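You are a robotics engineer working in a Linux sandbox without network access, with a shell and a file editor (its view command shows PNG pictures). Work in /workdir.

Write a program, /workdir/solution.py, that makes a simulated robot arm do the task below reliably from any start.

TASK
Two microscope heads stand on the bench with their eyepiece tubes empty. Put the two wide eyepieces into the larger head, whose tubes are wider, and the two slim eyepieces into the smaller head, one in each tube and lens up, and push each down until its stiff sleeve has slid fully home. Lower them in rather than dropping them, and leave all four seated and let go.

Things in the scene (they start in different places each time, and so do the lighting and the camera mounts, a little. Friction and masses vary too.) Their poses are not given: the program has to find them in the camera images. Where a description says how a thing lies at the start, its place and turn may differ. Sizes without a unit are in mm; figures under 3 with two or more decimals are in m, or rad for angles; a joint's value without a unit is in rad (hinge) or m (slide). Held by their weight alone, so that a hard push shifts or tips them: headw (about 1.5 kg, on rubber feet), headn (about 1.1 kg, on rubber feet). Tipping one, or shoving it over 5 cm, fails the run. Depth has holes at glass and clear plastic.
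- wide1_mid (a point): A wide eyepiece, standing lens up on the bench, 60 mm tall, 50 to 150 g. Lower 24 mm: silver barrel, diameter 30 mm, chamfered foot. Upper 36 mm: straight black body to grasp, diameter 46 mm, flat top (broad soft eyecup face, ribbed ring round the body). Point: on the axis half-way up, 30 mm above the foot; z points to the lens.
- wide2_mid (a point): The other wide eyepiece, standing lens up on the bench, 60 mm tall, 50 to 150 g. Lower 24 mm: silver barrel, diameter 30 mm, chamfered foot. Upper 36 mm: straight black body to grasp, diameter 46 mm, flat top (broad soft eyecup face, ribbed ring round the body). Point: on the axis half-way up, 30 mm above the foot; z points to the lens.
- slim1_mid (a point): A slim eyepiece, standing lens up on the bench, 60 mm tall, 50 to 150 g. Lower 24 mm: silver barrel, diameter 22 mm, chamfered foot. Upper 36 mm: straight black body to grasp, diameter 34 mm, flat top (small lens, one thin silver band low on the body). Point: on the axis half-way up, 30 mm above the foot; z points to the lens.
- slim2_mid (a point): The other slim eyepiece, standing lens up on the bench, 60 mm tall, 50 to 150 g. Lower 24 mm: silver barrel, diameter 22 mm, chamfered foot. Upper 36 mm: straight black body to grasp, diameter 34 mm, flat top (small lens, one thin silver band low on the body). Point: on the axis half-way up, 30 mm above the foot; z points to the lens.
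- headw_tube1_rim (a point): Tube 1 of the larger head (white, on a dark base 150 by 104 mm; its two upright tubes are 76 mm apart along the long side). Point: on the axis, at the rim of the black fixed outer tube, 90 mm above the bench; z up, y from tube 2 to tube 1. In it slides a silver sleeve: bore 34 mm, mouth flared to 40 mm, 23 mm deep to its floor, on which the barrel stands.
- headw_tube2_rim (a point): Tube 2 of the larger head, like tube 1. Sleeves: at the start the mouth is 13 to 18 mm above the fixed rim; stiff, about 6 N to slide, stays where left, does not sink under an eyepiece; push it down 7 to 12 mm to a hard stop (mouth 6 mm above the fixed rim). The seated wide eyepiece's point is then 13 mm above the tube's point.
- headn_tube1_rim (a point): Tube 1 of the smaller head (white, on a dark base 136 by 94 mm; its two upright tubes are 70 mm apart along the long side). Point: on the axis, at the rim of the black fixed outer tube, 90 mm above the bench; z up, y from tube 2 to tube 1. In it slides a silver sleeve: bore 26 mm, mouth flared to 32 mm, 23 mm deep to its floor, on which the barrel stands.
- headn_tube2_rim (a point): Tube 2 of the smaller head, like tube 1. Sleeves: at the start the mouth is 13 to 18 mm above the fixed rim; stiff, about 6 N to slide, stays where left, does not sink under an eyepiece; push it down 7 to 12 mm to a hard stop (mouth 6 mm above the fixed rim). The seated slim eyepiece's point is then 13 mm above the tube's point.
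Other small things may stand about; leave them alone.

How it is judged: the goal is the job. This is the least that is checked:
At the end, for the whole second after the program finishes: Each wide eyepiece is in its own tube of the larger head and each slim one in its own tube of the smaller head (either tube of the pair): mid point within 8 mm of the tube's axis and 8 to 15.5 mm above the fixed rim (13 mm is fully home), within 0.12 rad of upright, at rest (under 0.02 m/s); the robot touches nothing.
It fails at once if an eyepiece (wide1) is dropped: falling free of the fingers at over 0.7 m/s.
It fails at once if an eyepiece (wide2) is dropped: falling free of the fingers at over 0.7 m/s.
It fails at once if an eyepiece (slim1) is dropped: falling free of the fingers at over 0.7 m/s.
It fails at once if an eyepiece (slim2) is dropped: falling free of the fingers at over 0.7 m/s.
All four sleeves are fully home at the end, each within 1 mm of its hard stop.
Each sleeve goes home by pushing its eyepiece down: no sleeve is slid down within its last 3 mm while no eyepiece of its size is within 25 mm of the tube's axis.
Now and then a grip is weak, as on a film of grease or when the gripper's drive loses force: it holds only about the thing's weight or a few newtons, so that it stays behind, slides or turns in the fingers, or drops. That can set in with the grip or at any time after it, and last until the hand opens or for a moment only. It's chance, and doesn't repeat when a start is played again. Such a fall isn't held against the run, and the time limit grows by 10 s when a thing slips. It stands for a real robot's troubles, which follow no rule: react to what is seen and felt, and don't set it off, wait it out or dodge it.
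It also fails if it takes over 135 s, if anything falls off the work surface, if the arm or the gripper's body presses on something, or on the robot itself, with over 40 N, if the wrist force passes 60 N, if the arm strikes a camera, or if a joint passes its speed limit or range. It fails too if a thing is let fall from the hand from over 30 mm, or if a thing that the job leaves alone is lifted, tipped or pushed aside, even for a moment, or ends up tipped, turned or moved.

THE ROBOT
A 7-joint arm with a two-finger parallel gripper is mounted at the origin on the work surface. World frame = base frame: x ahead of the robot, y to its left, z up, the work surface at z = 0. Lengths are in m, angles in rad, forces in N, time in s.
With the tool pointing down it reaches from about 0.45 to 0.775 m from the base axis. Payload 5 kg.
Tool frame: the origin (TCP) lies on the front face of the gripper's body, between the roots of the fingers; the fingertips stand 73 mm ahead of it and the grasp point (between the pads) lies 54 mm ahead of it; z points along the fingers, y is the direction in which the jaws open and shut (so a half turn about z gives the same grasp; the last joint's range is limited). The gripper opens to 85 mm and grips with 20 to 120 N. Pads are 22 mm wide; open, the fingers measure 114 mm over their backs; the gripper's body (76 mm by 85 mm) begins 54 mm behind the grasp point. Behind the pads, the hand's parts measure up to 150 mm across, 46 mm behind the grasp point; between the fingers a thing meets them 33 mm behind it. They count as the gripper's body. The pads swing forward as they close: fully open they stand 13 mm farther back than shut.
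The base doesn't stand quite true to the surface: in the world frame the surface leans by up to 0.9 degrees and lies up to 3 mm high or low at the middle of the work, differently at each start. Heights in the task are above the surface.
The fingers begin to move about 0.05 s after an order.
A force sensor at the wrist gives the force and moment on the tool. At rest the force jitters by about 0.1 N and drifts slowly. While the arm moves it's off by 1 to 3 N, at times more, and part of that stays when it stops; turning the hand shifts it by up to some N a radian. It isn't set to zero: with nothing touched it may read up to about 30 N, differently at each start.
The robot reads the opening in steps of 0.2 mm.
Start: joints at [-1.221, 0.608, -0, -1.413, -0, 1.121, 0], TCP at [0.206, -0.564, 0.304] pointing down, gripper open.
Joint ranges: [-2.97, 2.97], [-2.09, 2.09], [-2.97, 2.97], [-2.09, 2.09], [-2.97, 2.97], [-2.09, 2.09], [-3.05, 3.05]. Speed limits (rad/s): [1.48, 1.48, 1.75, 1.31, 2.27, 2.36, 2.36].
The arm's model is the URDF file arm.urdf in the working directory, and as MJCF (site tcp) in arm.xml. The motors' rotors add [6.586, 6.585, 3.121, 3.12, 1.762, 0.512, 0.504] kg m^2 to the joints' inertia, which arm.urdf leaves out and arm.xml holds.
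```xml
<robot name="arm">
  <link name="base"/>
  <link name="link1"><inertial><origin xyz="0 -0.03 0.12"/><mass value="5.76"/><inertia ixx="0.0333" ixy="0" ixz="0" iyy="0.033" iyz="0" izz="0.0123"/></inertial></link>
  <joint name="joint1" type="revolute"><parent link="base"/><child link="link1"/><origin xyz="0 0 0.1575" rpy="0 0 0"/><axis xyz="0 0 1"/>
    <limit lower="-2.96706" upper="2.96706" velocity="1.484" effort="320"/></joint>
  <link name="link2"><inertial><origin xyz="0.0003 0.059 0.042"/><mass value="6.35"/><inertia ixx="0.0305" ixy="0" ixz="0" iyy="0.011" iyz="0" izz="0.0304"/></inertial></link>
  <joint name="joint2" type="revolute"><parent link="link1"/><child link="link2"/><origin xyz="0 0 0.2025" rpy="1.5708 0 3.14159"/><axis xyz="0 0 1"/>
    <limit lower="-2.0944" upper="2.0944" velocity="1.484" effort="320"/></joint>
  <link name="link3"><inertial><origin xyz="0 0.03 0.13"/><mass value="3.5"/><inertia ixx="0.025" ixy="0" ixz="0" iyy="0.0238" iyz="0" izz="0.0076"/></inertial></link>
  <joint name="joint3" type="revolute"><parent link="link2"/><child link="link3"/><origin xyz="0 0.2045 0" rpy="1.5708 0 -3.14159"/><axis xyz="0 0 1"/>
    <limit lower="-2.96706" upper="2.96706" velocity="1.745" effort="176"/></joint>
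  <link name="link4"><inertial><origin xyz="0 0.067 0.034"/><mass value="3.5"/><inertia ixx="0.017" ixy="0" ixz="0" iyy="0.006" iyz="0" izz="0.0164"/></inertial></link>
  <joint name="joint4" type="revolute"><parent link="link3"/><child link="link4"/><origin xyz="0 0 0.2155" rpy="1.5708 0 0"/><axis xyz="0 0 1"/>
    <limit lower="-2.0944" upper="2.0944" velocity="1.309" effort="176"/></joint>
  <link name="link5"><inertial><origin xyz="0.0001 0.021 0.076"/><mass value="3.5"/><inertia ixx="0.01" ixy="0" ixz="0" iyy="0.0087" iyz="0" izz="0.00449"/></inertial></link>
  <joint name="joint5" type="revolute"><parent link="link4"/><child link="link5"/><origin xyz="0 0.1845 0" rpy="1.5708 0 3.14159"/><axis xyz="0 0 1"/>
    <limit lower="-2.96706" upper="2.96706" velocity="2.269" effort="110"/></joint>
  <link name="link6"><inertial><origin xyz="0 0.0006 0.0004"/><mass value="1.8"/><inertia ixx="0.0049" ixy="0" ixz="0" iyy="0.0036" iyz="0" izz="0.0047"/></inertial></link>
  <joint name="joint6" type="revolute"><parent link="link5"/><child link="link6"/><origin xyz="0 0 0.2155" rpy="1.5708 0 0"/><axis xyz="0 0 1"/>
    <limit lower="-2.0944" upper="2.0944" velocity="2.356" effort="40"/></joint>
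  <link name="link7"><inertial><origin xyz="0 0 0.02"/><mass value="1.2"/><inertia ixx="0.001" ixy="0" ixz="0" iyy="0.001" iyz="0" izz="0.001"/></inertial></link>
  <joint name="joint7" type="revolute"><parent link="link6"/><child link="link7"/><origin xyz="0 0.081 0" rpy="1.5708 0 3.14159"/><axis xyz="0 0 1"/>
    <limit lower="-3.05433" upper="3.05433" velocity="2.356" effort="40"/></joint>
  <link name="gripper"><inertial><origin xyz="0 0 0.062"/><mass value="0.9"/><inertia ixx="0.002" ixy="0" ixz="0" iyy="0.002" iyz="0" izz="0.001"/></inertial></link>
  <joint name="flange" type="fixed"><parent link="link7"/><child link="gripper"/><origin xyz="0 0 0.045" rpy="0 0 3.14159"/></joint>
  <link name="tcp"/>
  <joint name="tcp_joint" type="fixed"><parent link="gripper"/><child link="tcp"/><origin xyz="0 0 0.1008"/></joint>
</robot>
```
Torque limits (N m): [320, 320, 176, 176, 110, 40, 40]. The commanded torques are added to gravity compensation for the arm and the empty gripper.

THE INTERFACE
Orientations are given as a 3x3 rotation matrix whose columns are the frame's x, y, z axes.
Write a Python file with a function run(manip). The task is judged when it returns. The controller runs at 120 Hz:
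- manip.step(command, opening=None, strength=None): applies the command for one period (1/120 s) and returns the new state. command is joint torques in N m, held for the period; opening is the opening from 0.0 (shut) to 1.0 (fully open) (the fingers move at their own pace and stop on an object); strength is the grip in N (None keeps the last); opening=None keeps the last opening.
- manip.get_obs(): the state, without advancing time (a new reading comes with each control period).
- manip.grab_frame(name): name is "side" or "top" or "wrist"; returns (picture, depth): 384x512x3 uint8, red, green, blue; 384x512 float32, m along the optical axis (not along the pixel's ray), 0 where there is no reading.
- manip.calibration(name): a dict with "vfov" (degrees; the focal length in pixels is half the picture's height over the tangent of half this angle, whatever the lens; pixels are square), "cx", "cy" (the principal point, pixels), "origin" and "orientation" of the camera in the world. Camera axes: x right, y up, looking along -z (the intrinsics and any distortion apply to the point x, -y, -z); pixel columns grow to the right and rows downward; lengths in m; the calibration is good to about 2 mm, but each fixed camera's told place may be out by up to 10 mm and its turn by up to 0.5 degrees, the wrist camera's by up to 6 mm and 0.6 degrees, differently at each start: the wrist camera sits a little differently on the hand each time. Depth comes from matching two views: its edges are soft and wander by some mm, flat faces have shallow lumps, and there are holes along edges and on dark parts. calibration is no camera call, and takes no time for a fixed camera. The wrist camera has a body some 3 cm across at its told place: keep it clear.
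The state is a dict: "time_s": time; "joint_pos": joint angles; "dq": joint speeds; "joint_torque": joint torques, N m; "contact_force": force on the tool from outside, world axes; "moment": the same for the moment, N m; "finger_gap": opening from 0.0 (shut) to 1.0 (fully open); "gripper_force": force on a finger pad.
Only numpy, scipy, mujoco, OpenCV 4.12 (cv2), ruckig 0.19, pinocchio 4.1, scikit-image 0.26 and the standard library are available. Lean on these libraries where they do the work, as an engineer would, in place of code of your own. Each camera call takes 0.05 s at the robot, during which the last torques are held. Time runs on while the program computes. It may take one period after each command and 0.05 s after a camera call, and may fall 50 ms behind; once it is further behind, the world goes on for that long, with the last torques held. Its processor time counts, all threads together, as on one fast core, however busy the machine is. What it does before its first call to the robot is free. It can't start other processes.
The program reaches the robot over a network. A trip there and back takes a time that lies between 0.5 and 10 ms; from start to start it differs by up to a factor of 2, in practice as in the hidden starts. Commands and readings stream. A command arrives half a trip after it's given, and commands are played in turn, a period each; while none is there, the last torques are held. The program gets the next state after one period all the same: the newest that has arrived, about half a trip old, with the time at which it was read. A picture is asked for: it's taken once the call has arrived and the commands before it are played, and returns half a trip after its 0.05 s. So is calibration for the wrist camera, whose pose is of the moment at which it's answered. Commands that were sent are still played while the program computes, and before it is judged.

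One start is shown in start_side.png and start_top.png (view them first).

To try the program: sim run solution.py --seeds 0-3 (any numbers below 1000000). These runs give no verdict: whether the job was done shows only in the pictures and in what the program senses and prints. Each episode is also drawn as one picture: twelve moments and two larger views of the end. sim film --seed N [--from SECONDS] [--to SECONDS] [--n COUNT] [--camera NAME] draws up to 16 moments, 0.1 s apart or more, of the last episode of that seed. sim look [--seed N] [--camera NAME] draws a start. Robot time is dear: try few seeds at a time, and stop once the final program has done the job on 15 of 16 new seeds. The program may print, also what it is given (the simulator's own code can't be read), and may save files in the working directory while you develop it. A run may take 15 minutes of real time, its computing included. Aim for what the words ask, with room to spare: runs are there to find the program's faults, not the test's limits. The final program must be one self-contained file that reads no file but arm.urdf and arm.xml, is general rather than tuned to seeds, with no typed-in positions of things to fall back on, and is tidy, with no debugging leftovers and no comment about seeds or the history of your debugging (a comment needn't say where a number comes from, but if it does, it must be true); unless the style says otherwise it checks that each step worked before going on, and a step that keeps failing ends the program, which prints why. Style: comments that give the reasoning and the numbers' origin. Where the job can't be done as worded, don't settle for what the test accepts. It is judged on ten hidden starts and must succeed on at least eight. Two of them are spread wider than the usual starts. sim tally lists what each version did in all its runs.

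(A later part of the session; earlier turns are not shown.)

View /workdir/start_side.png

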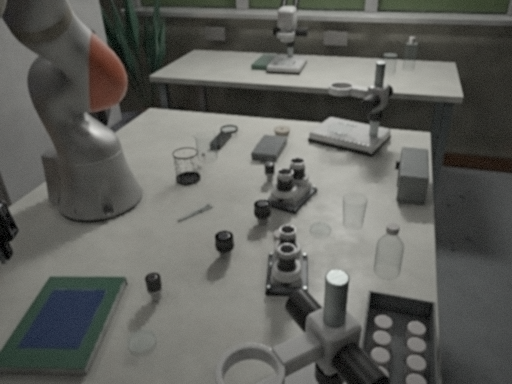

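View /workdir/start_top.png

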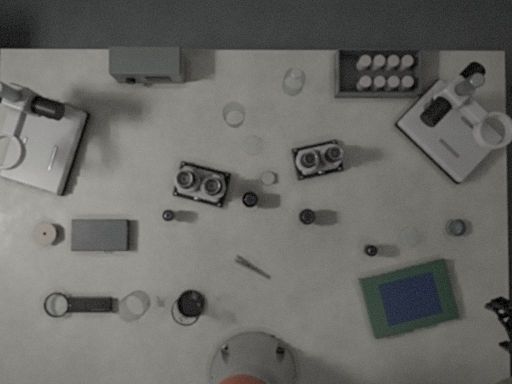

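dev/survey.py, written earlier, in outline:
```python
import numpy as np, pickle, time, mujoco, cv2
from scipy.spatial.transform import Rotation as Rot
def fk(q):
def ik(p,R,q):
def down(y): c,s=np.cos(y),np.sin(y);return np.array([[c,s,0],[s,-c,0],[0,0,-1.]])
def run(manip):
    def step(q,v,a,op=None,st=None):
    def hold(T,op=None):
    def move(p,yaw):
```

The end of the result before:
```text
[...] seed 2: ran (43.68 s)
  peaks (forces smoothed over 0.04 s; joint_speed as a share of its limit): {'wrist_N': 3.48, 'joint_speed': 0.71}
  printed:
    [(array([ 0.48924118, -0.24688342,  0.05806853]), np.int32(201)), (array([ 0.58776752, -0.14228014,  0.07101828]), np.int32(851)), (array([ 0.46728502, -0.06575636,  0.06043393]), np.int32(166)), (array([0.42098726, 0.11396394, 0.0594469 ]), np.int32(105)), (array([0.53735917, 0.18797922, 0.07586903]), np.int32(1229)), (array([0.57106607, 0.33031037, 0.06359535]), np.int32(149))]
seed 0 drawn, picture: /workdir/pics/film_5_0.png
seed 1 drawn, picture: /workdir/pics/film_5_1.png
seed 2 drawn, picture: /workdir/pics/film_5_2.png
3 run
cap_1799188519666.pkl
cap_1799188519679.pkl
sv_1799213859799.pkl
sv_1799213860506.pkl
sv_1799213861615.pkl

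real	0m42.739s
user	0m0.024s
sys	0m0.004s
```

```bash
cd /workdir; python -c "import matplotlib; print(matplotlib.__version__)"; cat > dev/v.py <<'E'
import numpy as np,pickle,glob,cv2
np.set_printoptions(precision=4,suppress=True,linewidth=150)
F=sorted(glob.glob('data/sv*'))
D=pickle.load(open(F[0],'rb'));V=D['views'][4:]
I=[v['im'][...,::-1] for v in V]
cv2.imwrite('pics/m.png',np.vstack([np.hstack(I[i:i+4]) for i in range(0,20,4)]))
rows=[]
for k in (2,5,9,13):
    im,z,c=V[k]['im'],V[k]['z'],V[k]['c']; f=192/np.tan(np.radians(c['vfov']/2)); v,u=np.mgrid[:384,:512]
    P=np.stack([(u-c['cx'])/f*z,-(v-c['cy'])/f*z,-z],-1)@c['orientation'].T+c['origin']
    h=cv2.applyColorMap(np.clip((P[...,2]+.01)/.13*255,0,255).astype('uint8'),cv2.COLORMAP_TURBO);h[z==0]=0
    rows.append(np.hstack([im[...,::-1],h])[30:300])
cv2.imwrite('pics/d.png',cv2.resize(np.vstack(rows),None,fx=1.8,fy=1.8))
for f in F:
    L=pickle.load(open(f,'rb'))['log'];q,v,a,qm,vm,t=[L[:,1+7*i:8+7*i] for i in range(6)]
    print('err max',abs(q-qm).max(0)); rest=(abs(v).sum(1)==0); 
    print('rest err',np.median(abs(q-qm)[rest],0)*1e3,'tau',t[rest].std(0),t[rest].mean(0), 'dq',vm[-100:].std(0),'q',qm[-100:].std(0)*1e3)
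    print(np.diff(L[:30,0])); print(L[-510:-380:5,49])
E
python dev/v.py
```

View /workdir/pics/m.png

View /workdir/pics/d.png

```text
err max [0.0003 0.0002 0.0002 0.0003 0.0001 0.0004 0.0007]
rest err [0.0249 0.0259 0.0241 0.0262 0.0224 0.0265 0.0805] tau [0.4056 0.4822 0.1912 0.1933 0.0766 0.0228 0.0218] [ 0.0126  0.0112 -0.     -0.0066 -0.0016  0.0008  0.0005] dq [0.0007 0.0009 0.0008 0.0009 0.0009 0.0008 0.0009] q [0.0312 0.0399 0.0322 0.0327 0.0369 0.0279 0.0355]
[0.0083 0.0084 0.0083 0.0083 0.0084 0.0583 0.0083 0.0084 0.0083 0.0083 0.0084 0.0583 0.0083 0.0084 0.0083 0.0083 0.0084 0.0583 0.0083 0.0084 0.0083
 0.0083 0.0084 0.0083 0.0083 0.0084 0.0083 0.0083 0.0084]
[0.9998 0.9998 0.9998 0.9719 0.9086 0.8434 0.7764 0.7056 0.633  0.5604 0.5418 0.5399 0.5399 0.5399 0.5399 0.5399 0.5399 0.5399 0.5399 0.5399 0.5399
 0.5399 0.5399 0.5399 0.5399 0.5399]
err max [0.0003 0.0002 0.0002 0.0004 0.0002 0.0005 0.0008]
rest err [0.0256 0.0248 0.025  0.0264 0.0231 0.0281 0.0607] tau [0.3913 0.4461 0.1988 0.19   0.0808 0.0269 0.0239] [ 0.0087  0.0033  0.0025 -0.0085 -0.0006  0.0011 -0.0012] dq [0.0008 0.0008 0.0009 0.0007 0.0007 0.0007 0.0008] q [0.0375 0.0306 0.035  0.0331 0.0338 0.0279 0.0409]
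[0.0083 0.0084 0.0083 0.0083 0.0084 0.0583 0.0083 0.0084 0.0083 0.0083 0.0084 0.0583 0.0083 0.0084 0.0083 0.0083 0.0084 0.0583 0.0083 0.0084 0.0083
 0.0083 0.0084 0.0083 0.0083 0.0084 0.0083 0.0083 0.0084]
[0.9998 0.9998 0.9998 0.9719 0.9086 0.8434 0.7764 0.7056 0.633  0.5604 0.5418 0.5399 0.5399 0.5399 0.5399 0.5399 0.5399 0.5399 0.5399 0.5399 0.5399
 0.5399 0.5399 0.5399 0.5399 0.5399]
err max [0.0004 0.0002 0.0003 0.0003 0.0002 0.0004 0.0008]
rest err [0.0261 0.0246 0.0232 0.0273 0.0254 0.0266 0.0597] tau [0.3923 0.4396 0.1976 0.1945 0.0783 0.0234 0.0217] [ 0.001   0.0159 -0.0073 -0.0121  0.0032  0.0016 -0.0002] dq [0.0008 0.0009 0.0009 0.0008 0.0007 0.0008 0.0009] q [0.0319 0.0338 0.0279 0.037  0.0309 0.0339 0.0303]
[0.0083 0.0084 0.0083 0.0083 0.0084 0.0583 0.0083 0.0084 0.0083 0.0083 0.0084 0.0583 0.0083 0.0084 0.0083 0.0083 0.0084 0.0583 0.0083 0.0084 0.0083
 0.0083 0.0084 0.0083 0.0083 0.0084 0.0083 0.0083 0.0084]
[0.9998 0.9998 0.9998 0.9719 0.9086 0.8434 0.7764 0.7056 0.633  0.5604 0.5418 0.5399 0.5399 0.5399 0.5399 0.5399 0.5399 0.5399 0.5399 0.5399 0.5399
 0.5399 0.5399 0.5399 0.5399 0.5399]
Traceback (most recent call last):
  File "<string>", line 1, in <module>
    import matplotlib; print(matplotlib.__version__)
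    ^^^^^^^^^^^^^^^^^
ModuleNotFoundError: No module named 'matplotlib'
```

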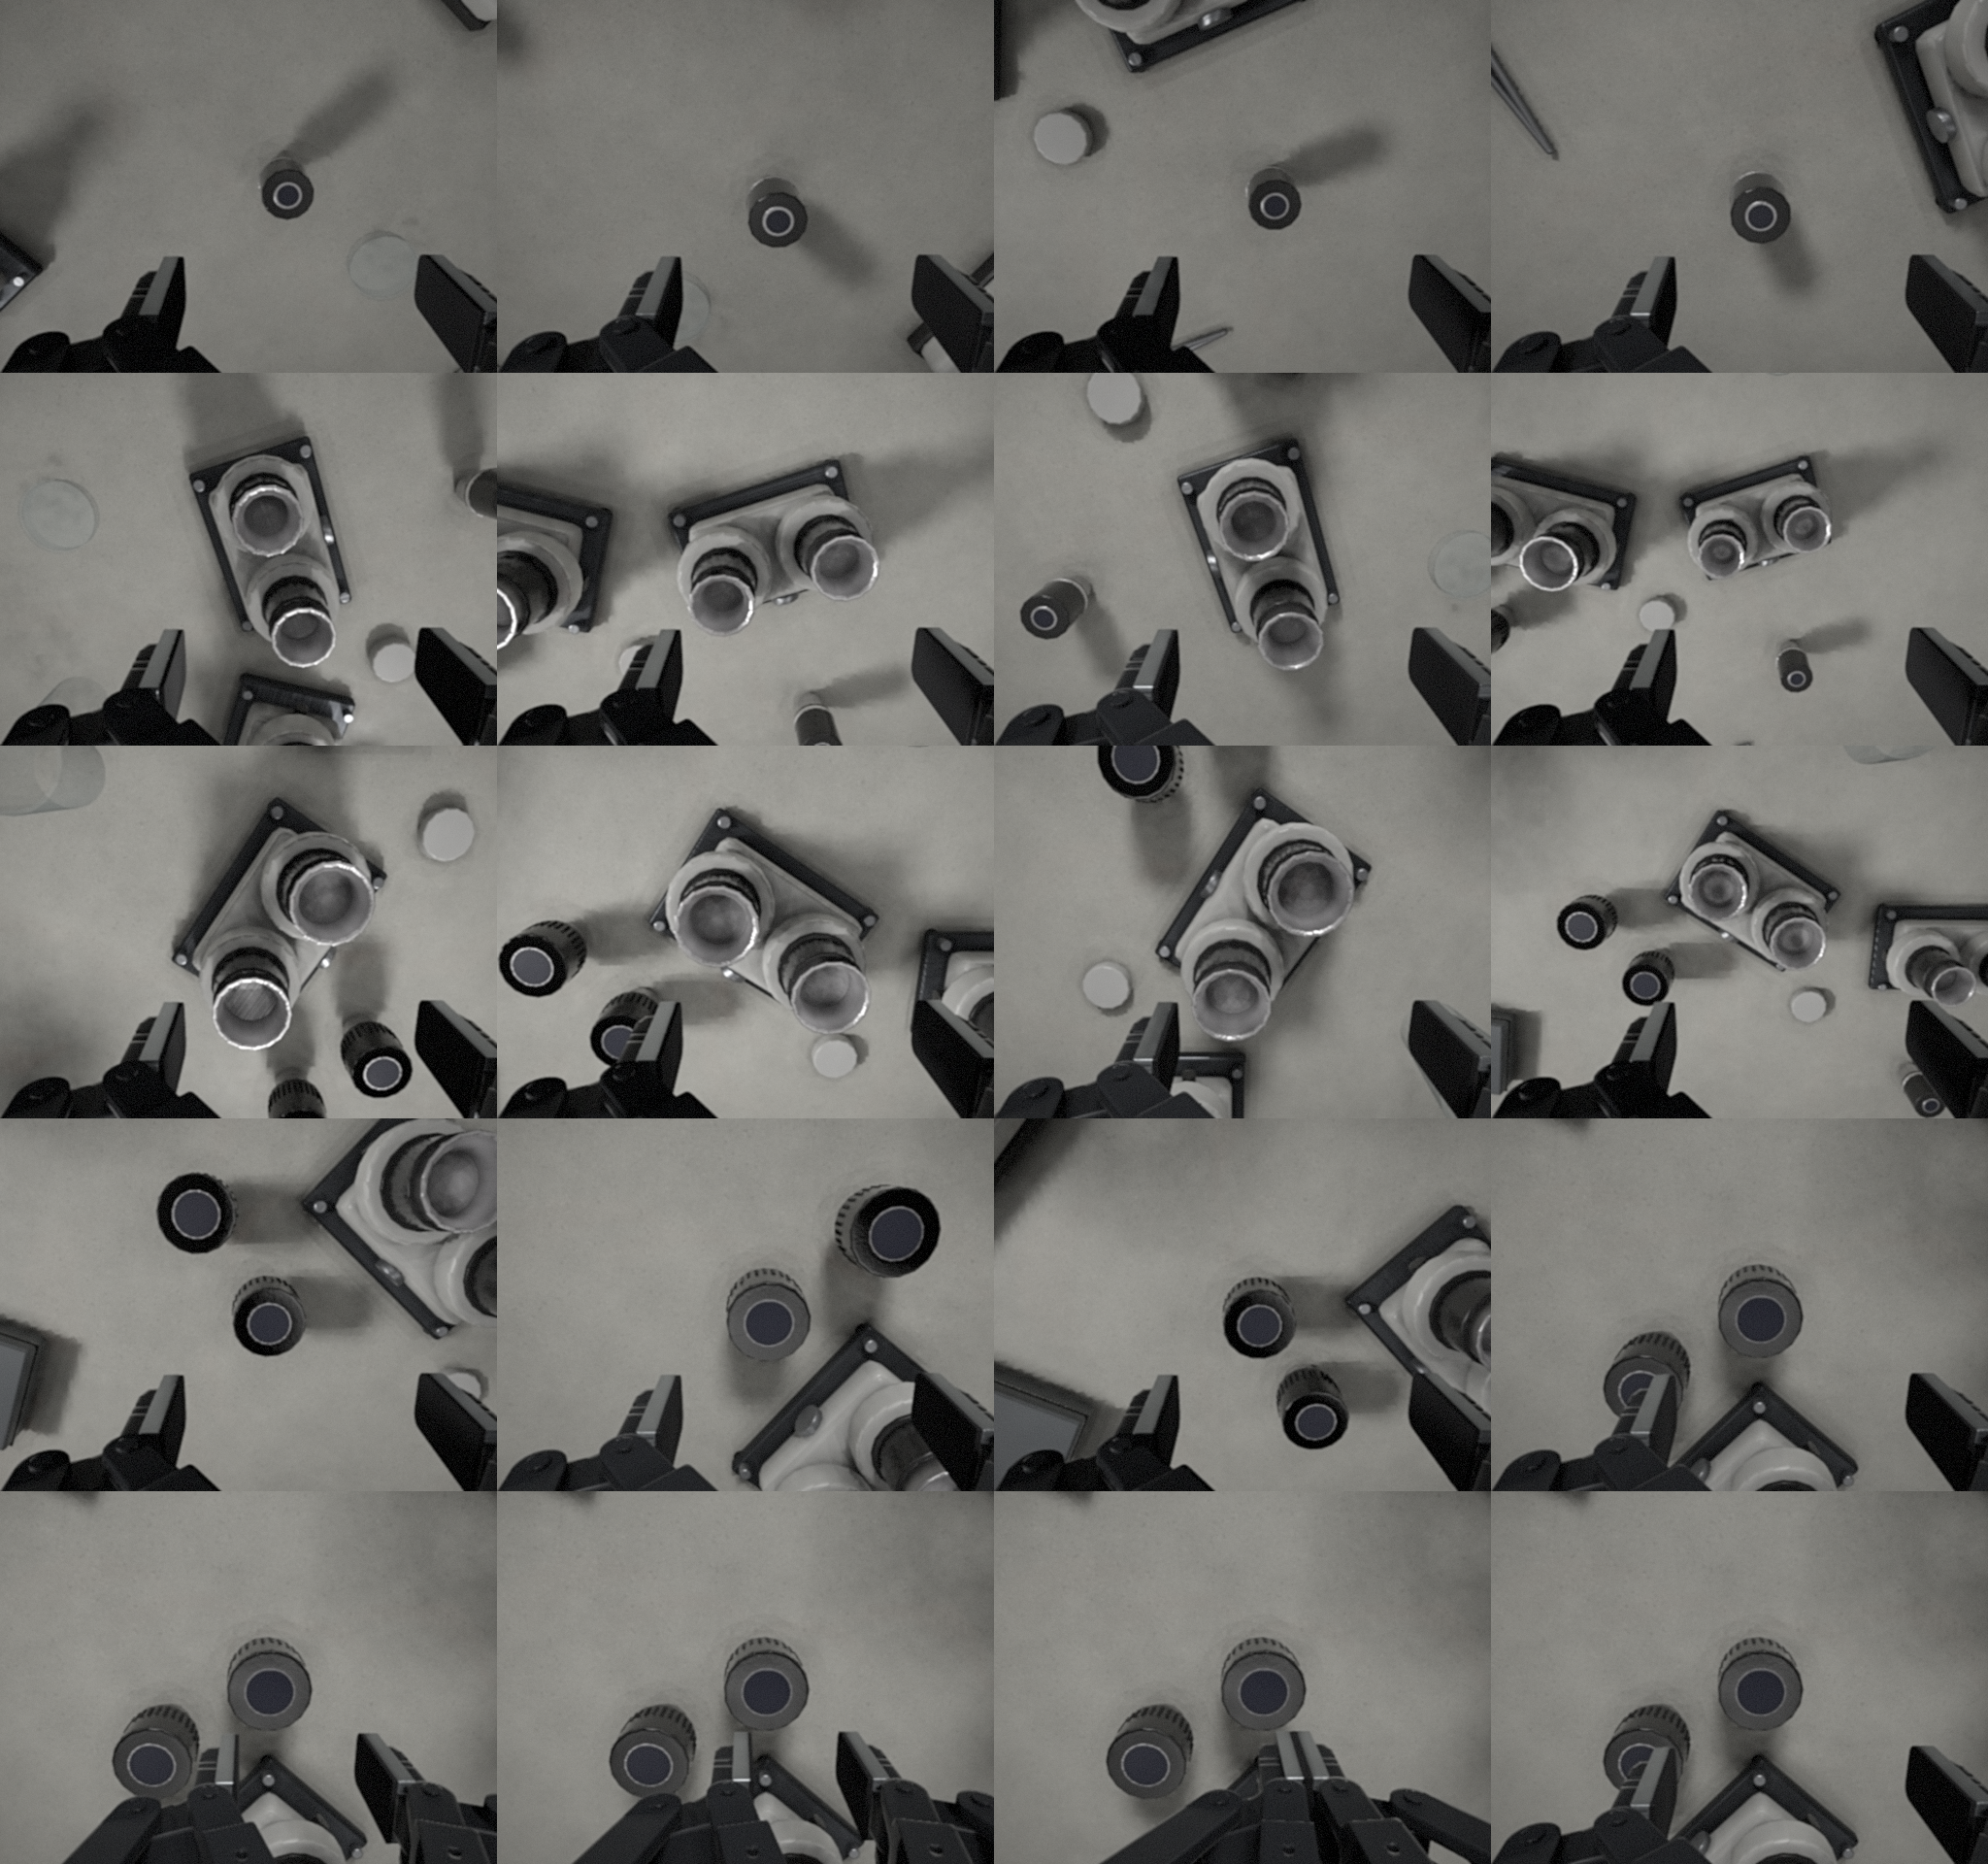

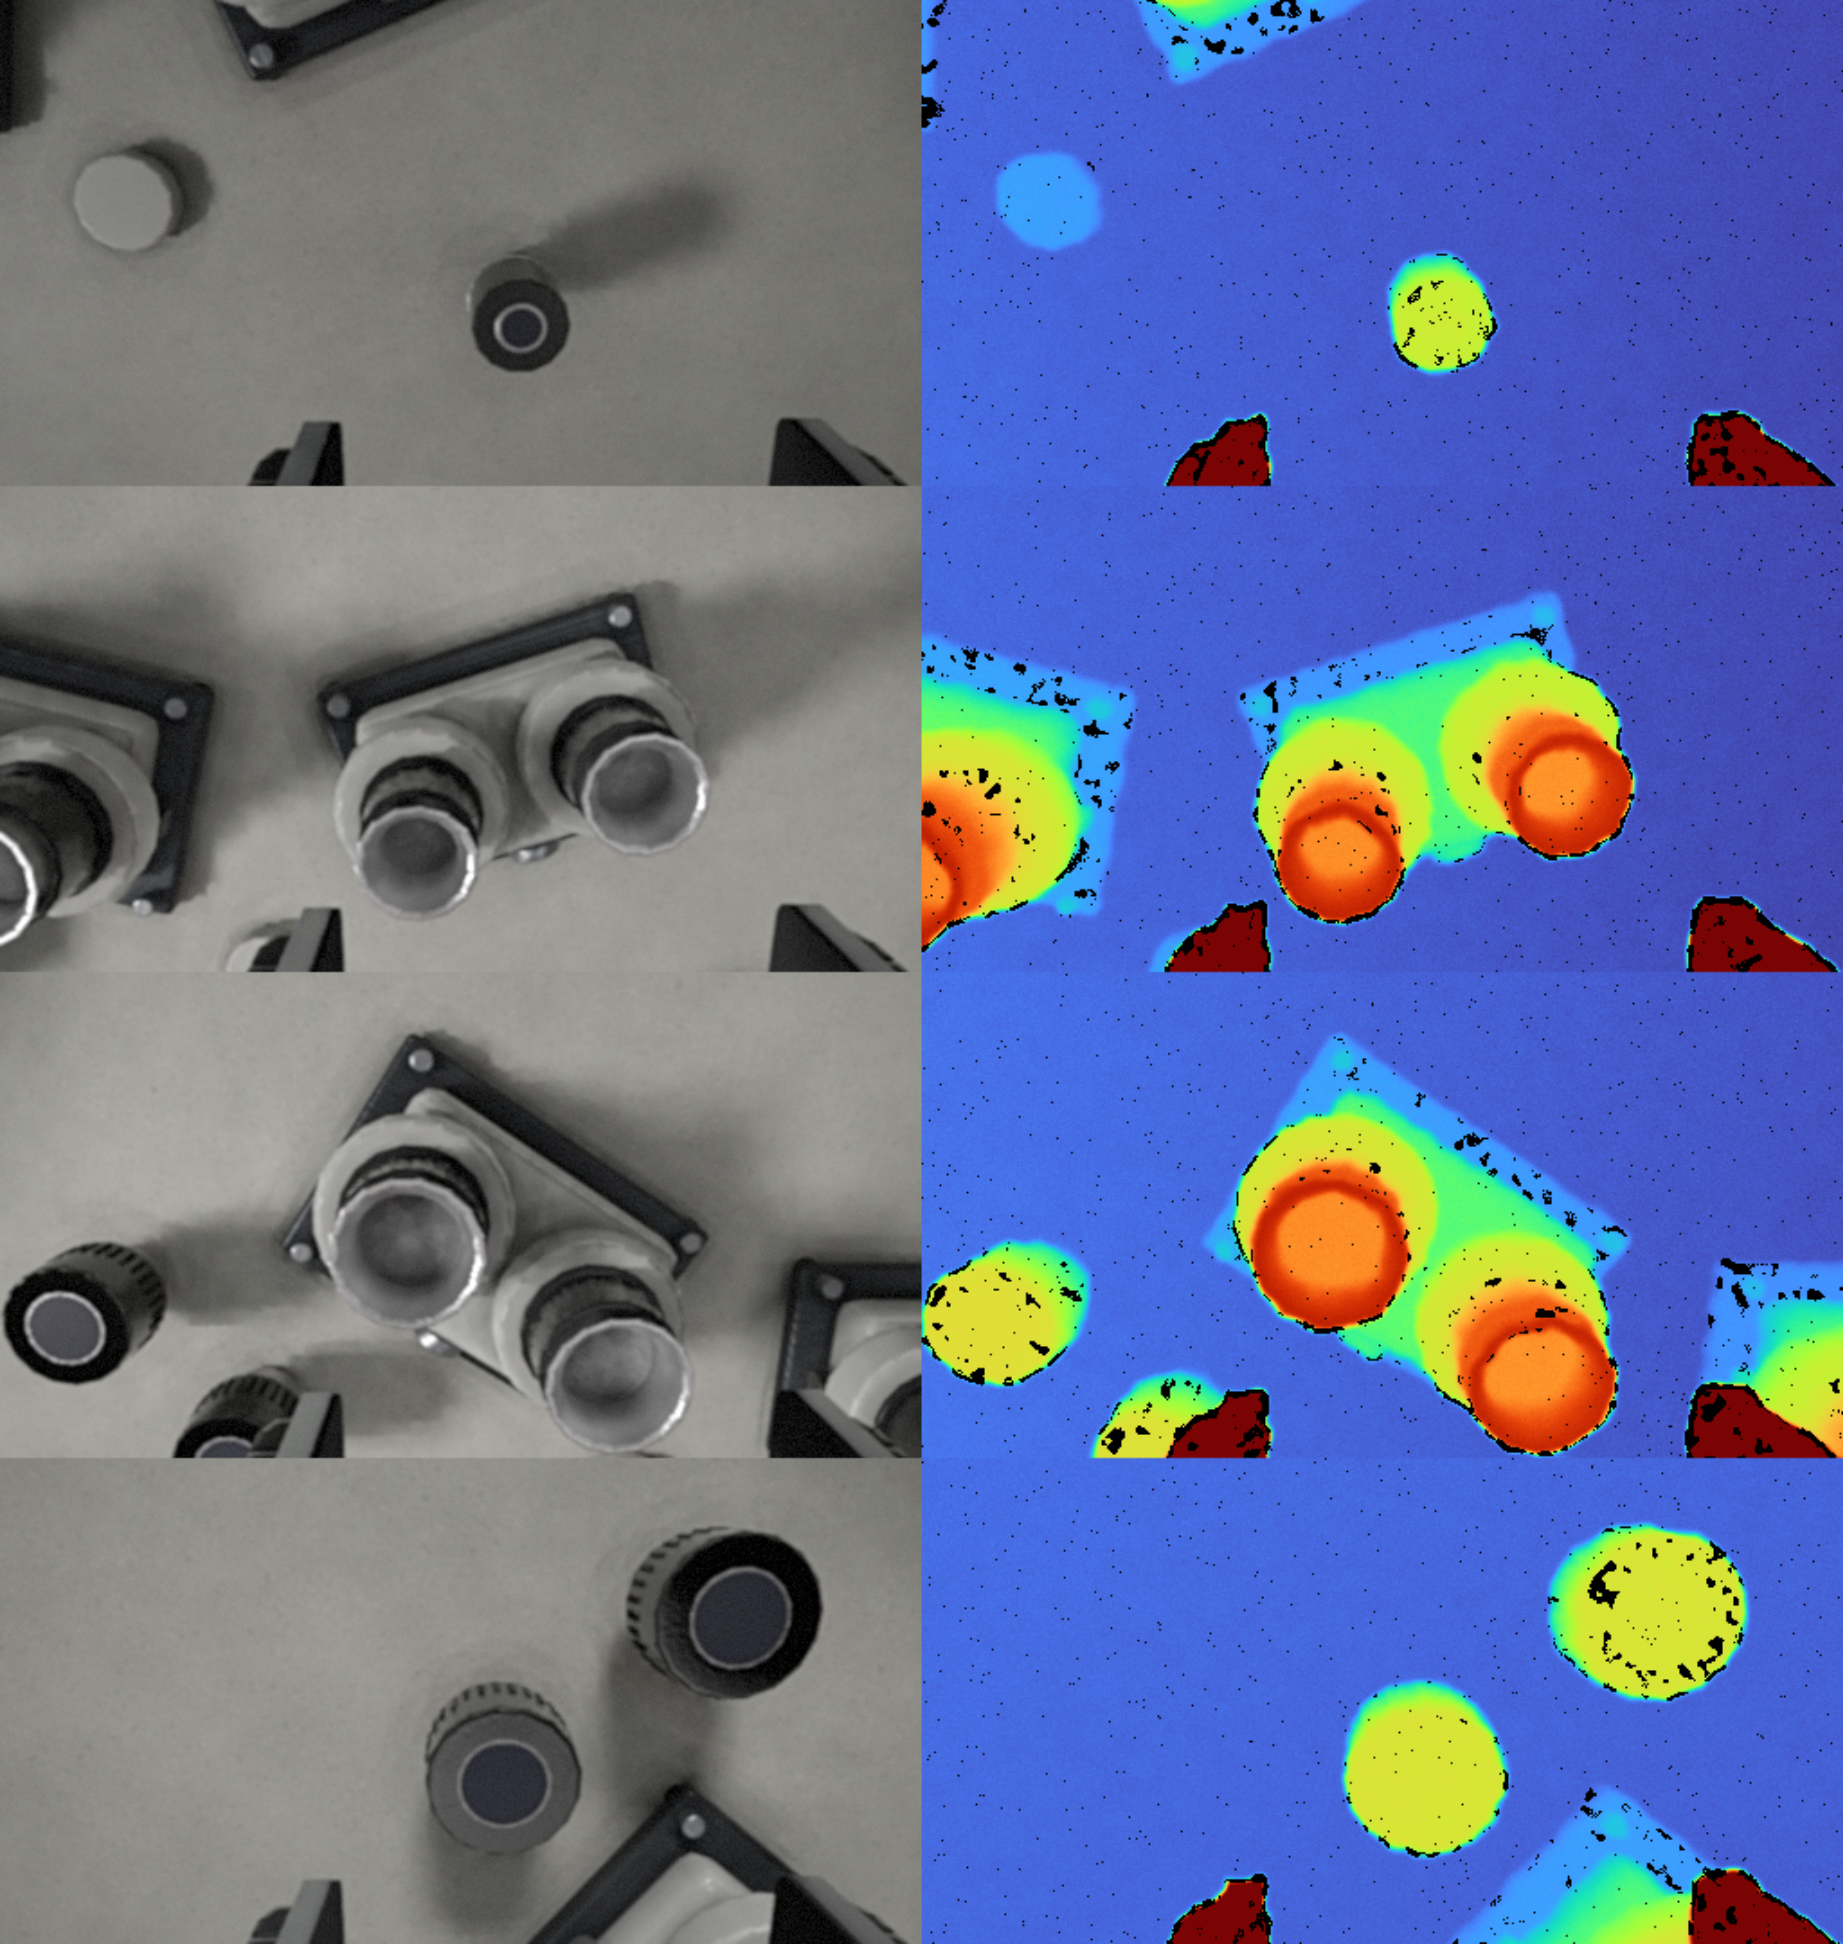

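```bash
cd /workdir; cat > dev/p.py <<'E'
import numpy as np,pickle,glob,cv2,sys
sys.path.insert(0,'dev')
from survey import fk
from scipy.optimize import least_squares
from scipy.spatial.transform import Rotation as Rot
from scipy import ndimage as ni
np.set_printoptions(precision=2,suppress=True,linewidth=170)
def cloud(v):
    z,c=v['z'],v['c']; f=192/np.tan(np.radians(c['vfov']/2)); vv,u=np.mgrid[:384,:512]
    P=np.stack([(u-c['cx'])/f*z,-(vv-c['cy'])/f*z,-z],-1)@c['orientation'].T+c['origin'];P[z==0]=np.nan;return P
def proj(v,P):
    c=v['c'];f=192/np.tan(np.radians(c['vfov']/2));Q=(P-c['origin'])@c['orientation'];return np.stack([c['cx']-f*Q[...,0]/Q[...,2],c['cy']+f*Q[...,1]/Q[...,2]],-1)
def plane(P):
    Q=P[::4,::4].reshape(-1,3);Q=Q[abs(Q[:,2])<.04];A=np.c_[Q[:,:2],np.ones(len(Q))];k=np.ones(len(Q),bool)
    for t in (.015,.008,.005,.004,.004):
        a=np.linalg.lstsq(A[k],Q[k,2],rcond=None)[0];k=abs(A@a-Q[:,2])<t
    return a,(A@a-Q[:,2])[k].std()
tiles=[]
for fn in sorted(glob.glob('data/sv*')):
    V=pickle.load(open(fn,'rb'))['views'];obs=[];LM=[]
    for v in V[:3]:
        P=cloud(v);a,s=plane(P);H=P[...,2]-P[...,:2]@a[:2]-a[2];print('top',a*1e3,s*1e3)
    print('frame diff',np.median(abs(V[0]['z']-V[1]['z']))*1e3)
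    n,l,s,ce=cv2.connectedComponentsWithStats((H>.03).astype('uint8'))
    for i in range(1,n):
        Q=P[l==i]
        if s[i,4]>30 and abs(Q[:,1].mean())<.5: print(s[i,4],Q.mean(0),np.percentile(H[l==i],[50,90,100])*1e3,np.median(v['im'][l==i]),np.median(v['im'][abs(H)<.005]))
    for v in V[4:-4]:
        P=cloud(v);a,s=plane(P);H=P[...,2]-P[...,:2]@a[:2]-a[2]
        kind,p=v['tag'];r=np.linalg.norm(P[...,:2]-p[:2],axis=-1)
        out=[]
        if kind=='eye':
            k=(r<.035)&(abs(H-.06)<.006);h=np.median(H[k]);k&=abs(H-h)<.003
            c,rad=cv2.minEnclosingCircle((P[k][:,:2]*1e3).astype('f4'));out.append((np.r_[np.array(c)/1e3,np.median(P[k][:,2])],rad,h))
        else:
            k=(r<.075)&(H>.096)&(H<.115);Q=P[k];hh=H[k];u=np.linalg.svd(Q[:,:2]-Q[:,:2].mean(0),full_matrices=0)[2][0];t=(Q[:,:2]-Q[:,:2].mean(0))@u
            for sg in (1,-1):
                q=Q[t*sg>0];h=np.percentile(hh[t*sg>0],90);z=np.percentile(q[:,2],90);q=q[q[:,2]>z-.003]
                x=least_squares(lambda x:np.linalg.norm(q[:,:2]-x[:2],axis=1)-x[2],np.r_[q[:,:2].mean(0),.018]).x
                out.append((np.r_[x[:2],z],x[2]*1e3,h))
        for c,rad,h in out:
            g=np.arange(-64,64)*.0005;G=np.stack(np.broadcast_arrays(c[0]+g[:,None],c[1]+g[None],c[2]),-1)
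            t=cv2.remap(v['im'],proj(v,G).astype('f4'),None,1)[...,::-1].copy();t[64,60:69]=t[60:69,64]=(0,0,255);tiles.append(t)
            j=[i for i,l in enumerate(LM) if np.linalg.norm(l-c)<.025]
            if not j:LM.append(c);j=[len(LM)-1]
            obs.append((j[0],v['c']['origin'],v['c']['orientation'],(c-v['c']['origin'])@v['c']['orientation'],rad,h*1e3,a*1e3,s*1e3))
    def res(x):
        R=Rot.from_rotvec(x[3:6]).as_matrix();L=x[7:].reshape(-1,3)
        return np.r_[np.concatenate([o[1]+o[2]@(R@o[3]*(1+x[6])+x[:3])-L[o[0]] for o in obs])/.0005,x[:3]/.004,x[3:6]/.007,x[6]/.01]
    r=least_squares(res,np.r_[np.zeros(7),np.ravel(LM)]);print(r.x[:7]*1e3)
    for o,e in zip(obs,r.fun[:-7].reshape(-1,3)):print(o[0],e*.5,'r %.1f h %.1f'%o[4:6],o[6],'%.2f'%o[7])
    L=r.x[7:].reshape(-1,3);print(np.linalg.norm(np.diff(L[:,:2],axis=0),axis=1)*1e3)
n=12;tiles+=[tiles[0]*0]*(-len(tiles)%n)
cv2.imwrite('pics/m.png',np.vstack([np.hstack(tiles[i:i+n]) for i in range(0,len(tiles),n)]))
E
python dev/p.py
```

View /workdir/pics/m.png

```text
top [-1.94 10.23 14.3 ] 2.0294744735364607
top [-2.02 10.15 14.2 ] 2.0259276407864046
top [-1.89 10.25 14.31] 2.034319433960525
frame diff 2.8468966
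2447 [0.88 0.29 0.1 ] [87.51 92.22 99.12] 93.0 123.0
74 [ 0.89 -0.14  0.13] [124.73 128.39 132.15] 131.0 123.0
33 [ 0.93 -0.26  0.04] [31.67 36.13 37.75] 48.0 123.0
526 [ 0.9  -0.38  0.05] [40.74 49.9  55.78] 122.0 123.0
473 [ 0.84 -0.38  0.05] [43.14 50.16 54.97] 124.0 123.0
1265 [0.63 0.13 0.08] [63.83 86.82 94.88] 82.0 123.0
941 [ 0.61 -0.08  0.08] [62.26 90.05 95.8 ] 82.0 123.0
231 [0.59 0.28 0.07] [56.2  60.84 65.03] 50.0 123.0
227 [0.54 0.21 0.07] [57.02 61.92 64.39] 49.0 123.0
123 [ 0.55 -0.35  0.06] [49.26 59.73 64.53] 58.0 123.0
102 [ 0.46 -0.09  0.06] [50.79 60.1  63.01] 56.0 123.0
447 [0.4  0.41 0.05] [32.12 34.34 38.74] 103.0 123.0
51 [0.41 0.49 0.05] [31.44 33.   36.79] 112.0 123.0
40 [0.4  0.47 0.05] [31.28 33.16 34.16] 111.0 123.0
40 [0.24 0.17 0.06] [39.92 46.33 51.76] 56.0 123.0
2168 [ 0.09 -0.    0.11] [ 94.89 172.42 233.78] 86.0 123.0
87 [0.13 0.02 0.35] [343.53 360.4  364.85] 79.0 123.0
53 [ 0.22 -0.39  0.6 ] [590.87 601.08 605.04] 60.0 123.0
[-3.34  1.68  0.49  0.36 -5.42 -2.24 -7.63]
0 [-0.08 -0.24  0.04] r 16.6 h 60.0 [ 2.7  16.25  4.7 ] 0.74
0 [ 0.08  0.24 -0.04] r 16.7 h 60.0 [-8.03 12.22  9.25] 0.71
1 [0.24 0.14 0.08] r 16.4 h 60.1 [-0.1  16.77  4.36] 0.74
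1 [-0.24 -0.14 -0.08] r 16.7 h 60.1 [-8.82  9.57  7.81] 0.74
2 [-0.25  0.2  -0.16] r 15.8 h 104.2 [ 7.45  8.74 -1.09] 0.79
3 [ 0.1  -0.08  0.24] r 16.1 h 104.9 [ 7.45  8.74 -1.09] 0.79
3 [ 0.15 -0.09  0.06] r 16.0 h 104.8 [-0.71 16.95  4.58] 0.78
2 [ 0.03 -0.11  0.13] r 16.1 h 104.4 [-0.71 16.95  4.58] 0.78
3 [ 0.23 -0.11 -0.26] r 16.1 h 104.5 [-9.33  8.1   9.09] 0.78
2 [-0.02 -0.01  0.2 ] r 16.0 h 104.7 [-9.33  8.1   9.09] 0.78
2 [ 0.24 -0.08 -0.17] r 15.9 h 103.5 [-0.73 16.99  4.45] 0.86
3 [-0.48  0.28 -0.04] r 16.2 h 104.2 [-0.73 16.99  4.45] 0.86
4 [-0.11  0.   -0.2 ] r 20.0 h 102.7 [ 7.2  11.46 -1.47] 0.80
5 [0.09 0.07 0.15] r 20.1 h 103.1 [ 7.2  11.46 -1.47] 0.80
4 [ 0.11 -0.18  0.13] r 20.0 h 103.0 [-3.39 16.28  4.65] 0.77
5 [ 0.03 -0.18 -0.07] r 19.9 h 102.8 [-3.39 16.28  4.65] 0.77
5 [0.16 0.18 0.04] r 20.1 h 102.9 [-8.69  5.41  9.29] 0.77
4 [ 0.14  0.13 -0.01] r 19.9 h 103.2 [-8.69  5.41  9.29] 0.77
4 [-0.14  0.05  0.08] r 19.9 h 102.4 [-3.41 16.24  4.54] 0.88
5 [-0.28 -0.07 -0.11] r 19.6 h 102.2 [-3.41 16.24  4.54] 0.88
6 [0.29 0.29 0.1 ] r 22.8 h 60.5 [-4.65 15.44  4.57] 0.75
6 [-0.29 -0.29 -0.1 ] r 22.7 h 60.5 [-7.79  4.28  8.61] 0.72
7 [0.   0.22 0.1 ] r 22.8 h 60.5 [-5.25 15.11  4.75] 0.77
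7 [-0.   -0.22 -0.1 ] r 22.7 h 60.6 [-7.87  3.72  9.41] 0.72
[271.24 157.29  69.25 275.05  75.2  144.95  78.28]
top [ 5.32 11.79  4.12] 2.0666995804344337
top [ 5.09 11.94  4.36] 2.081636320232489
top [ 5.37 11.92  4.05] 2.0739103594468453
frame diff 2.9930472
2336 [0.88 0.29 0.09] [87.46 92.31 99.48] 95.0 127.0
467 [ 0.91 -0.38  0.04] [40.44 48.37 54.31] 120.0 127.0
435 [ 0.84 -0.41  0.04] [35.95 41.14 45.49] 65.0 127.0
5151 [0.67 0.48 0.13] [ 46.86 219.35 304.08] 146.0 127.0
494 [ 0.85 -0.38  0.05] [43.58 51.06 57.61] 121.0 127.0
72 [ 0.77 -0.17  0.13] [126.5  132.3  133.81] 137.0 127.0
860 [ 0.59 -0.14  0.07] [ 62.15  93.54 101.37] 73.0 127.0
146 [0.57 0.33 0.06] [55.13 62.6  68.28] 60.0 127.0
1279 [0.54 0.19 0.07] [63.02 90.04 97.89] 77.0 127.0
212 [ 0.49 -0.24  0.06] [56.91 62.48 66.97] 45.0 127.0
200 [ 0.47 -0.07  0.06] [57.13 62.21 66.95] 41.0 127.0
399 [0.41 0.48 0.04] [32.14 34.85 38.4 ] 101.0 127.0
112 [0.42 0.11 0.06] [53.16 60.37 64.49] 58.5 127.0
160 [0.4  0.38 0.04] [31.7  34.1  37.68] 92.0 127.0
2432 [ 0.09 -0.    0.14] [106.14 349.57 398.46] 92.0 127.0
163 [ 0.21 -0.39  0.61] [614.36 625.19 631.4 ] 72.0 127.0
[-1.11  3.36  0.97 -3.37  4.52  1.25 -2.67]
0 [0.   0.14 0.23] r 22.1 h 60.1 [ 1.38  5.83 -1.87] 0.75
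0 [-0.   -0.14 -0.23] r 22.5 h 60.1 [ 6.84  8.6  -4.16] 0.71
1 [-0.02 -0.09 -0.13] r 15.7 h 106.3 [-2.42 10.56  1.57] 0.78
2 [-0.2  -0.17  0.2 ] r 15.9 h 106.6 [-2.42 10.56  1.57] 0.78
1 [-0.02  0.09  0.06] r 15.9 h 106.5 [ 2.18  5.76 -1.72] 0.77
2 [-0.03  0.02  0.14] r 15.8 h 106.5 [ 2.18  5.76 -1.72] 0.77
2 [-0.04  0.05 -0.13] r 15.8 h 106.2 [ 7.05  9.96 -4.07] 0.76
1 [0.03 0.13 0.02] r 15.8 h 106.7 [ 7.05  9.96 -4.07] 0.76
1 [ 0.01 -0.13  0.05] r 15.3 h 105.8 [ 1.99  5.64 -1.1 ] 0.87
2 [ 0.26  0.1  -0.2 ] r 15.8 h 105.3 [ 1.99  5.64 -1.1 ] 0.87
3 [-0.02 -0.07  0.12] r 22.4 h 60.1 [ 2.54  5.69 -1.7 ] 0.79
3 [ 0.02  0.07 -0.12] r 22.9 h 60.1 [ 6.85 10.63 -3.52] 0.77
4 [-0.3   0.    0.09] r 16.6 h 59.6 [ 4.33  5.64 -1.62] 0.77
4 [ 0.3  -0.   -0.09] r 16.4 h 59.6 [ 7.04 12.29 -3.64] 0.76
5 [ 0.03  0.06 -0.2 ] r 19.8 h 104.6 [-1.78  7.89  1.39] 0.76
6 [0.2  0.05 0.16] r 19.8 h 103.8 [-1.78  7.89  1.39] 0.76
6 [-0.24  0.14  0.01] r 19.9 h 103.5 [ 4.81  6.47 -1.78] 0.77
5 [0.22 0.01 0.03] r 19.7 h 104.9 [ 4.81  6.47 -1.78] 0.77
6 [ 0.01  0.03 -0.07] r 20.1 h 103.5 [ 6.69 12.53 -3.97] 0.77
5 [-0.13 -0.    0.1 ] r 19.9 h 105.0 [ 6.69 12.53 -3.97] 0.77
6 [ 0.03 -0.21 -0.09] r 19.7 h 102.6 [ 4.83  6.22 -1.17] 0.89
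5 [-0.12 -0.06  0.07] r 19.6 h 104.2 [ 4.83  6.22 -1.17] 0.89
7 [-0.13 -0.03  0.09] r 16.5 h 59.7 [ 5.28  6.6  -1.81] 0.76
7 [ 0.13  0.03 -0.09] r 16.6 h 59.7 [ 6.3  13.62 -4.81] 0.73
[179.33  68.75 153.44 186.2  171.76  74.86 184.34]
top [-16.21   5.86   3.79] 2.082943853356238
top [-16.07   5.92   3.7 ] 2.073722525387083
top [-16.07   5.79   3.78] 2.0842976009385445
frame diff 3.0266047
499 [ 0.89 -0.37  0.03] [42.08 49.14 54.17] 122.0 119.0
1008 [ 0.83 -0.36  0.03] [37.84 47.88 54.56] 71.0 119.0
2280 [0.87 0.31 0.07] [88.2  92.98 99.97] 96.0 119.0
76 [ 0.83 -0.15  0.11] [125.54 130.52 133.31] 135.0 119.0
1176 [ 0.64 -0.12  0.06] [65.61 91.41 99.9 ] 82.0 119.0
183 [ 0.55 -0.18  0.05] [56.19 61.92 65.35] 40.0 119.0
121 [ 0.51 -0.36  0.04] [53.42 59.6  62.06] 46.0 119.0
940 [0.49 0.24 0.06] [62.16 90.89 99.35] 85.0 119.0
159 [0.39 0.39 0.03] [31.59 34.67 39.14] 75.0 119.0
55 [0.42 0.48 0.03] [30.88 32.96 34.17] 72.0 119.0
86 [0.4  0.15 0.05] [51.58 60.09 63.36] 49.5 119.0
107 [0.38 0.5  0.03] [31.9  34.28 36.73] 67.0 119.0
201 [0.39 0.3  0.05] [56.78 62.39 66.62] 39.0 119.0
2287 [0.07 0.01 0.12] [ 98.88 187.91 375.66] 96.0 119.0
235 [ 0.18 -0.4   0.54] [604.12 618.59 623.48] 87.0 119.0
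[ 2.87  1.14  0.34 -0.63 -1.77  0.2  -5.31]
0 [0.1  0.16 0.12] r 16.7 h 60.0 [-12.9    2.24   8.26] 0.74
0 [-0.1  -0.16 -0.12] r 17.1 h 59.9 [-15.65  -1.08   8.36] 0.71
1 [-0.14 -0.01  0.07] r 22.5 h 60.4 [-13.66   2.06   8.05] 0.76
1 [ 0.14  0.01 -0.07] r 22.8 h 60.4 [-15.33  -1.96   8.21] 0.72
2 [0.13 0.23 0.13] r 19.9 h 105.0 [-10.27   0.38   5.62] 0.77
3 [-0.13  0.02  0.1 ] r 19.9 h 106.3 [-10.27   0.38   5.62] 0.77
3 [ 0.19 -0.12  0.05] r 20.0 h 106.4 [-14.11   1.66   8.16] 0.77
2 [ 0.07  0.18 -0.  ] r 19.9 h 105.0 [-14.11   1.66   8.16] 0.77
3 [-0.07  0.02 -0.22] r 20.0 h 105.9 [-15.48  -2.41   8.52] 0.78
2 [-0.26 -0.23  0.01] r 20.1 h 105.1 [-15.48  -2.41   8.52] 0.78
3 [0.   0.08 0.07] r 19.7 h 105.7 [-14.23   1.7    8.36] 0.87
2 [ 0.06 -0.18 -0.14] r 19.8 h 104.2 [-14.23   1.7    8.36] 0.87
4 [ 0.21 -0.04  0.1 ] r 16.3 h 59.9 [-15.18   0.73   7.76] 0.76
4 [-0.21  0.04 -0.1 ] r 16.9 h 59.8 [-14.66  -3.14   8.09] 0.77
5 [ 0.07 -0.09 -0.02] r 15.9 h 106.6 [-11.41   1.98   5.86] 0.80
6 [ 0.33 -0.06  0.25] r 15.9 h 103.0 [-11.41   1.98   5.86] 0.80
6 [ 0.02  0.02 -0.  ] r 16.0 h 102.7 [-15.24   0.45   7.99] 0.78
5 [0.04 0.01 0.08] r 16.0 h 106.9 [-15.24   0.45   7.99] 0.78
6 [-0.13  0.06 -0.05] r 16.2 h 102.5 [-14.21  -3.78   8.45] 0.78
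5 [-0.11  0.21 -0.1 ] r 15.9 h 106.8 [-14.21  -3.78   8.45] 0.78
6 [-0.23 -0.02 -0.2 ] r 15.6 h 101.9 [-15.73   0.05   8.39] 0.89
5 [ 0.01 -0.12  0.04] r 15.9 h 106.3 [-15.73   0.05   8.39] 0.89
7 [-0.29 -0.42  0.09] r 22.9 h 60.4 [-15.31  -0.08   7.79] 0.77
7 [ 0.29  0.42 -0.09] r 22.7 h 60.4 [-13.35  -4.06   8.19] 0.76
[187.39 126.7   75.09 402.95 157.2   69.06 141.21]
```

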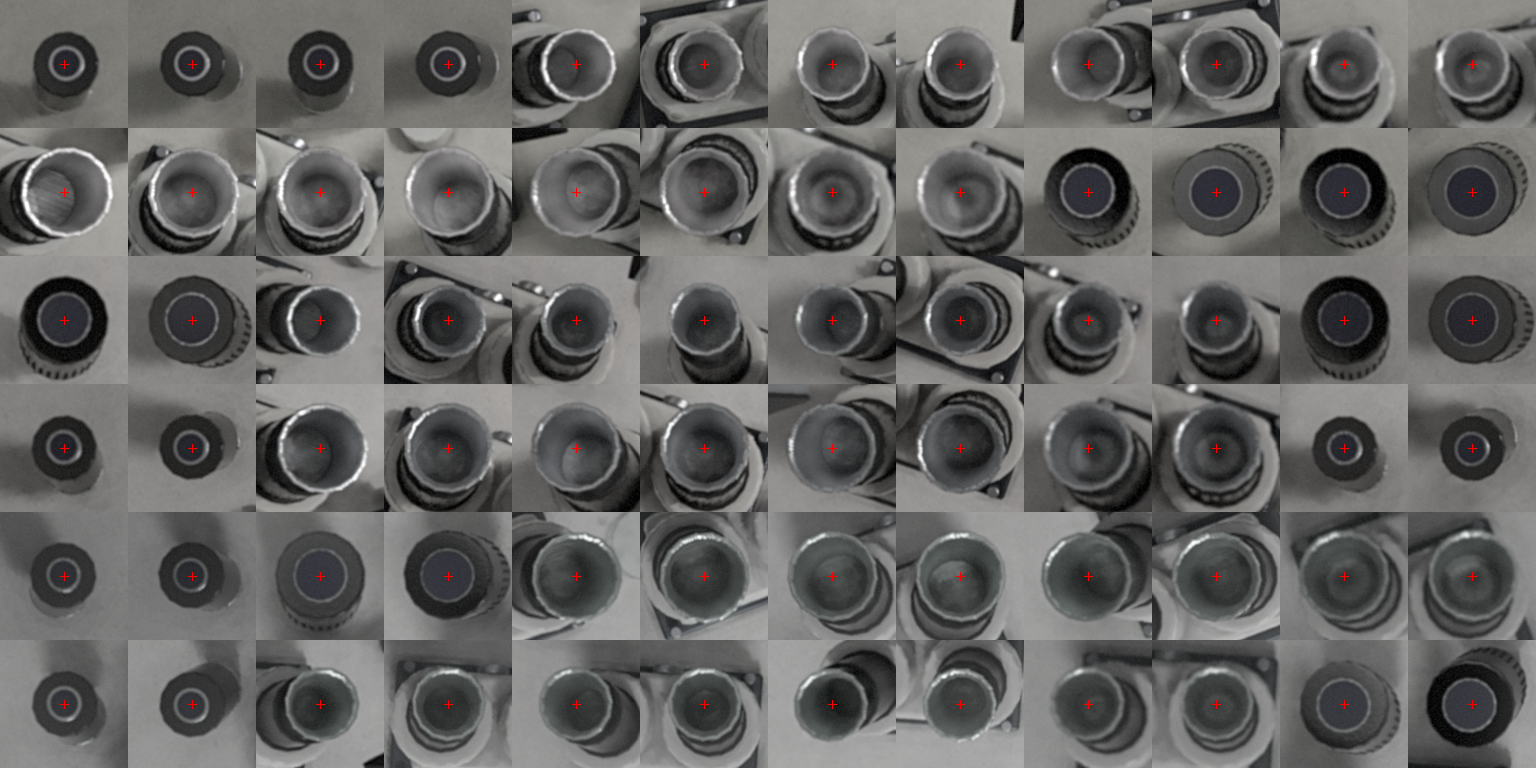

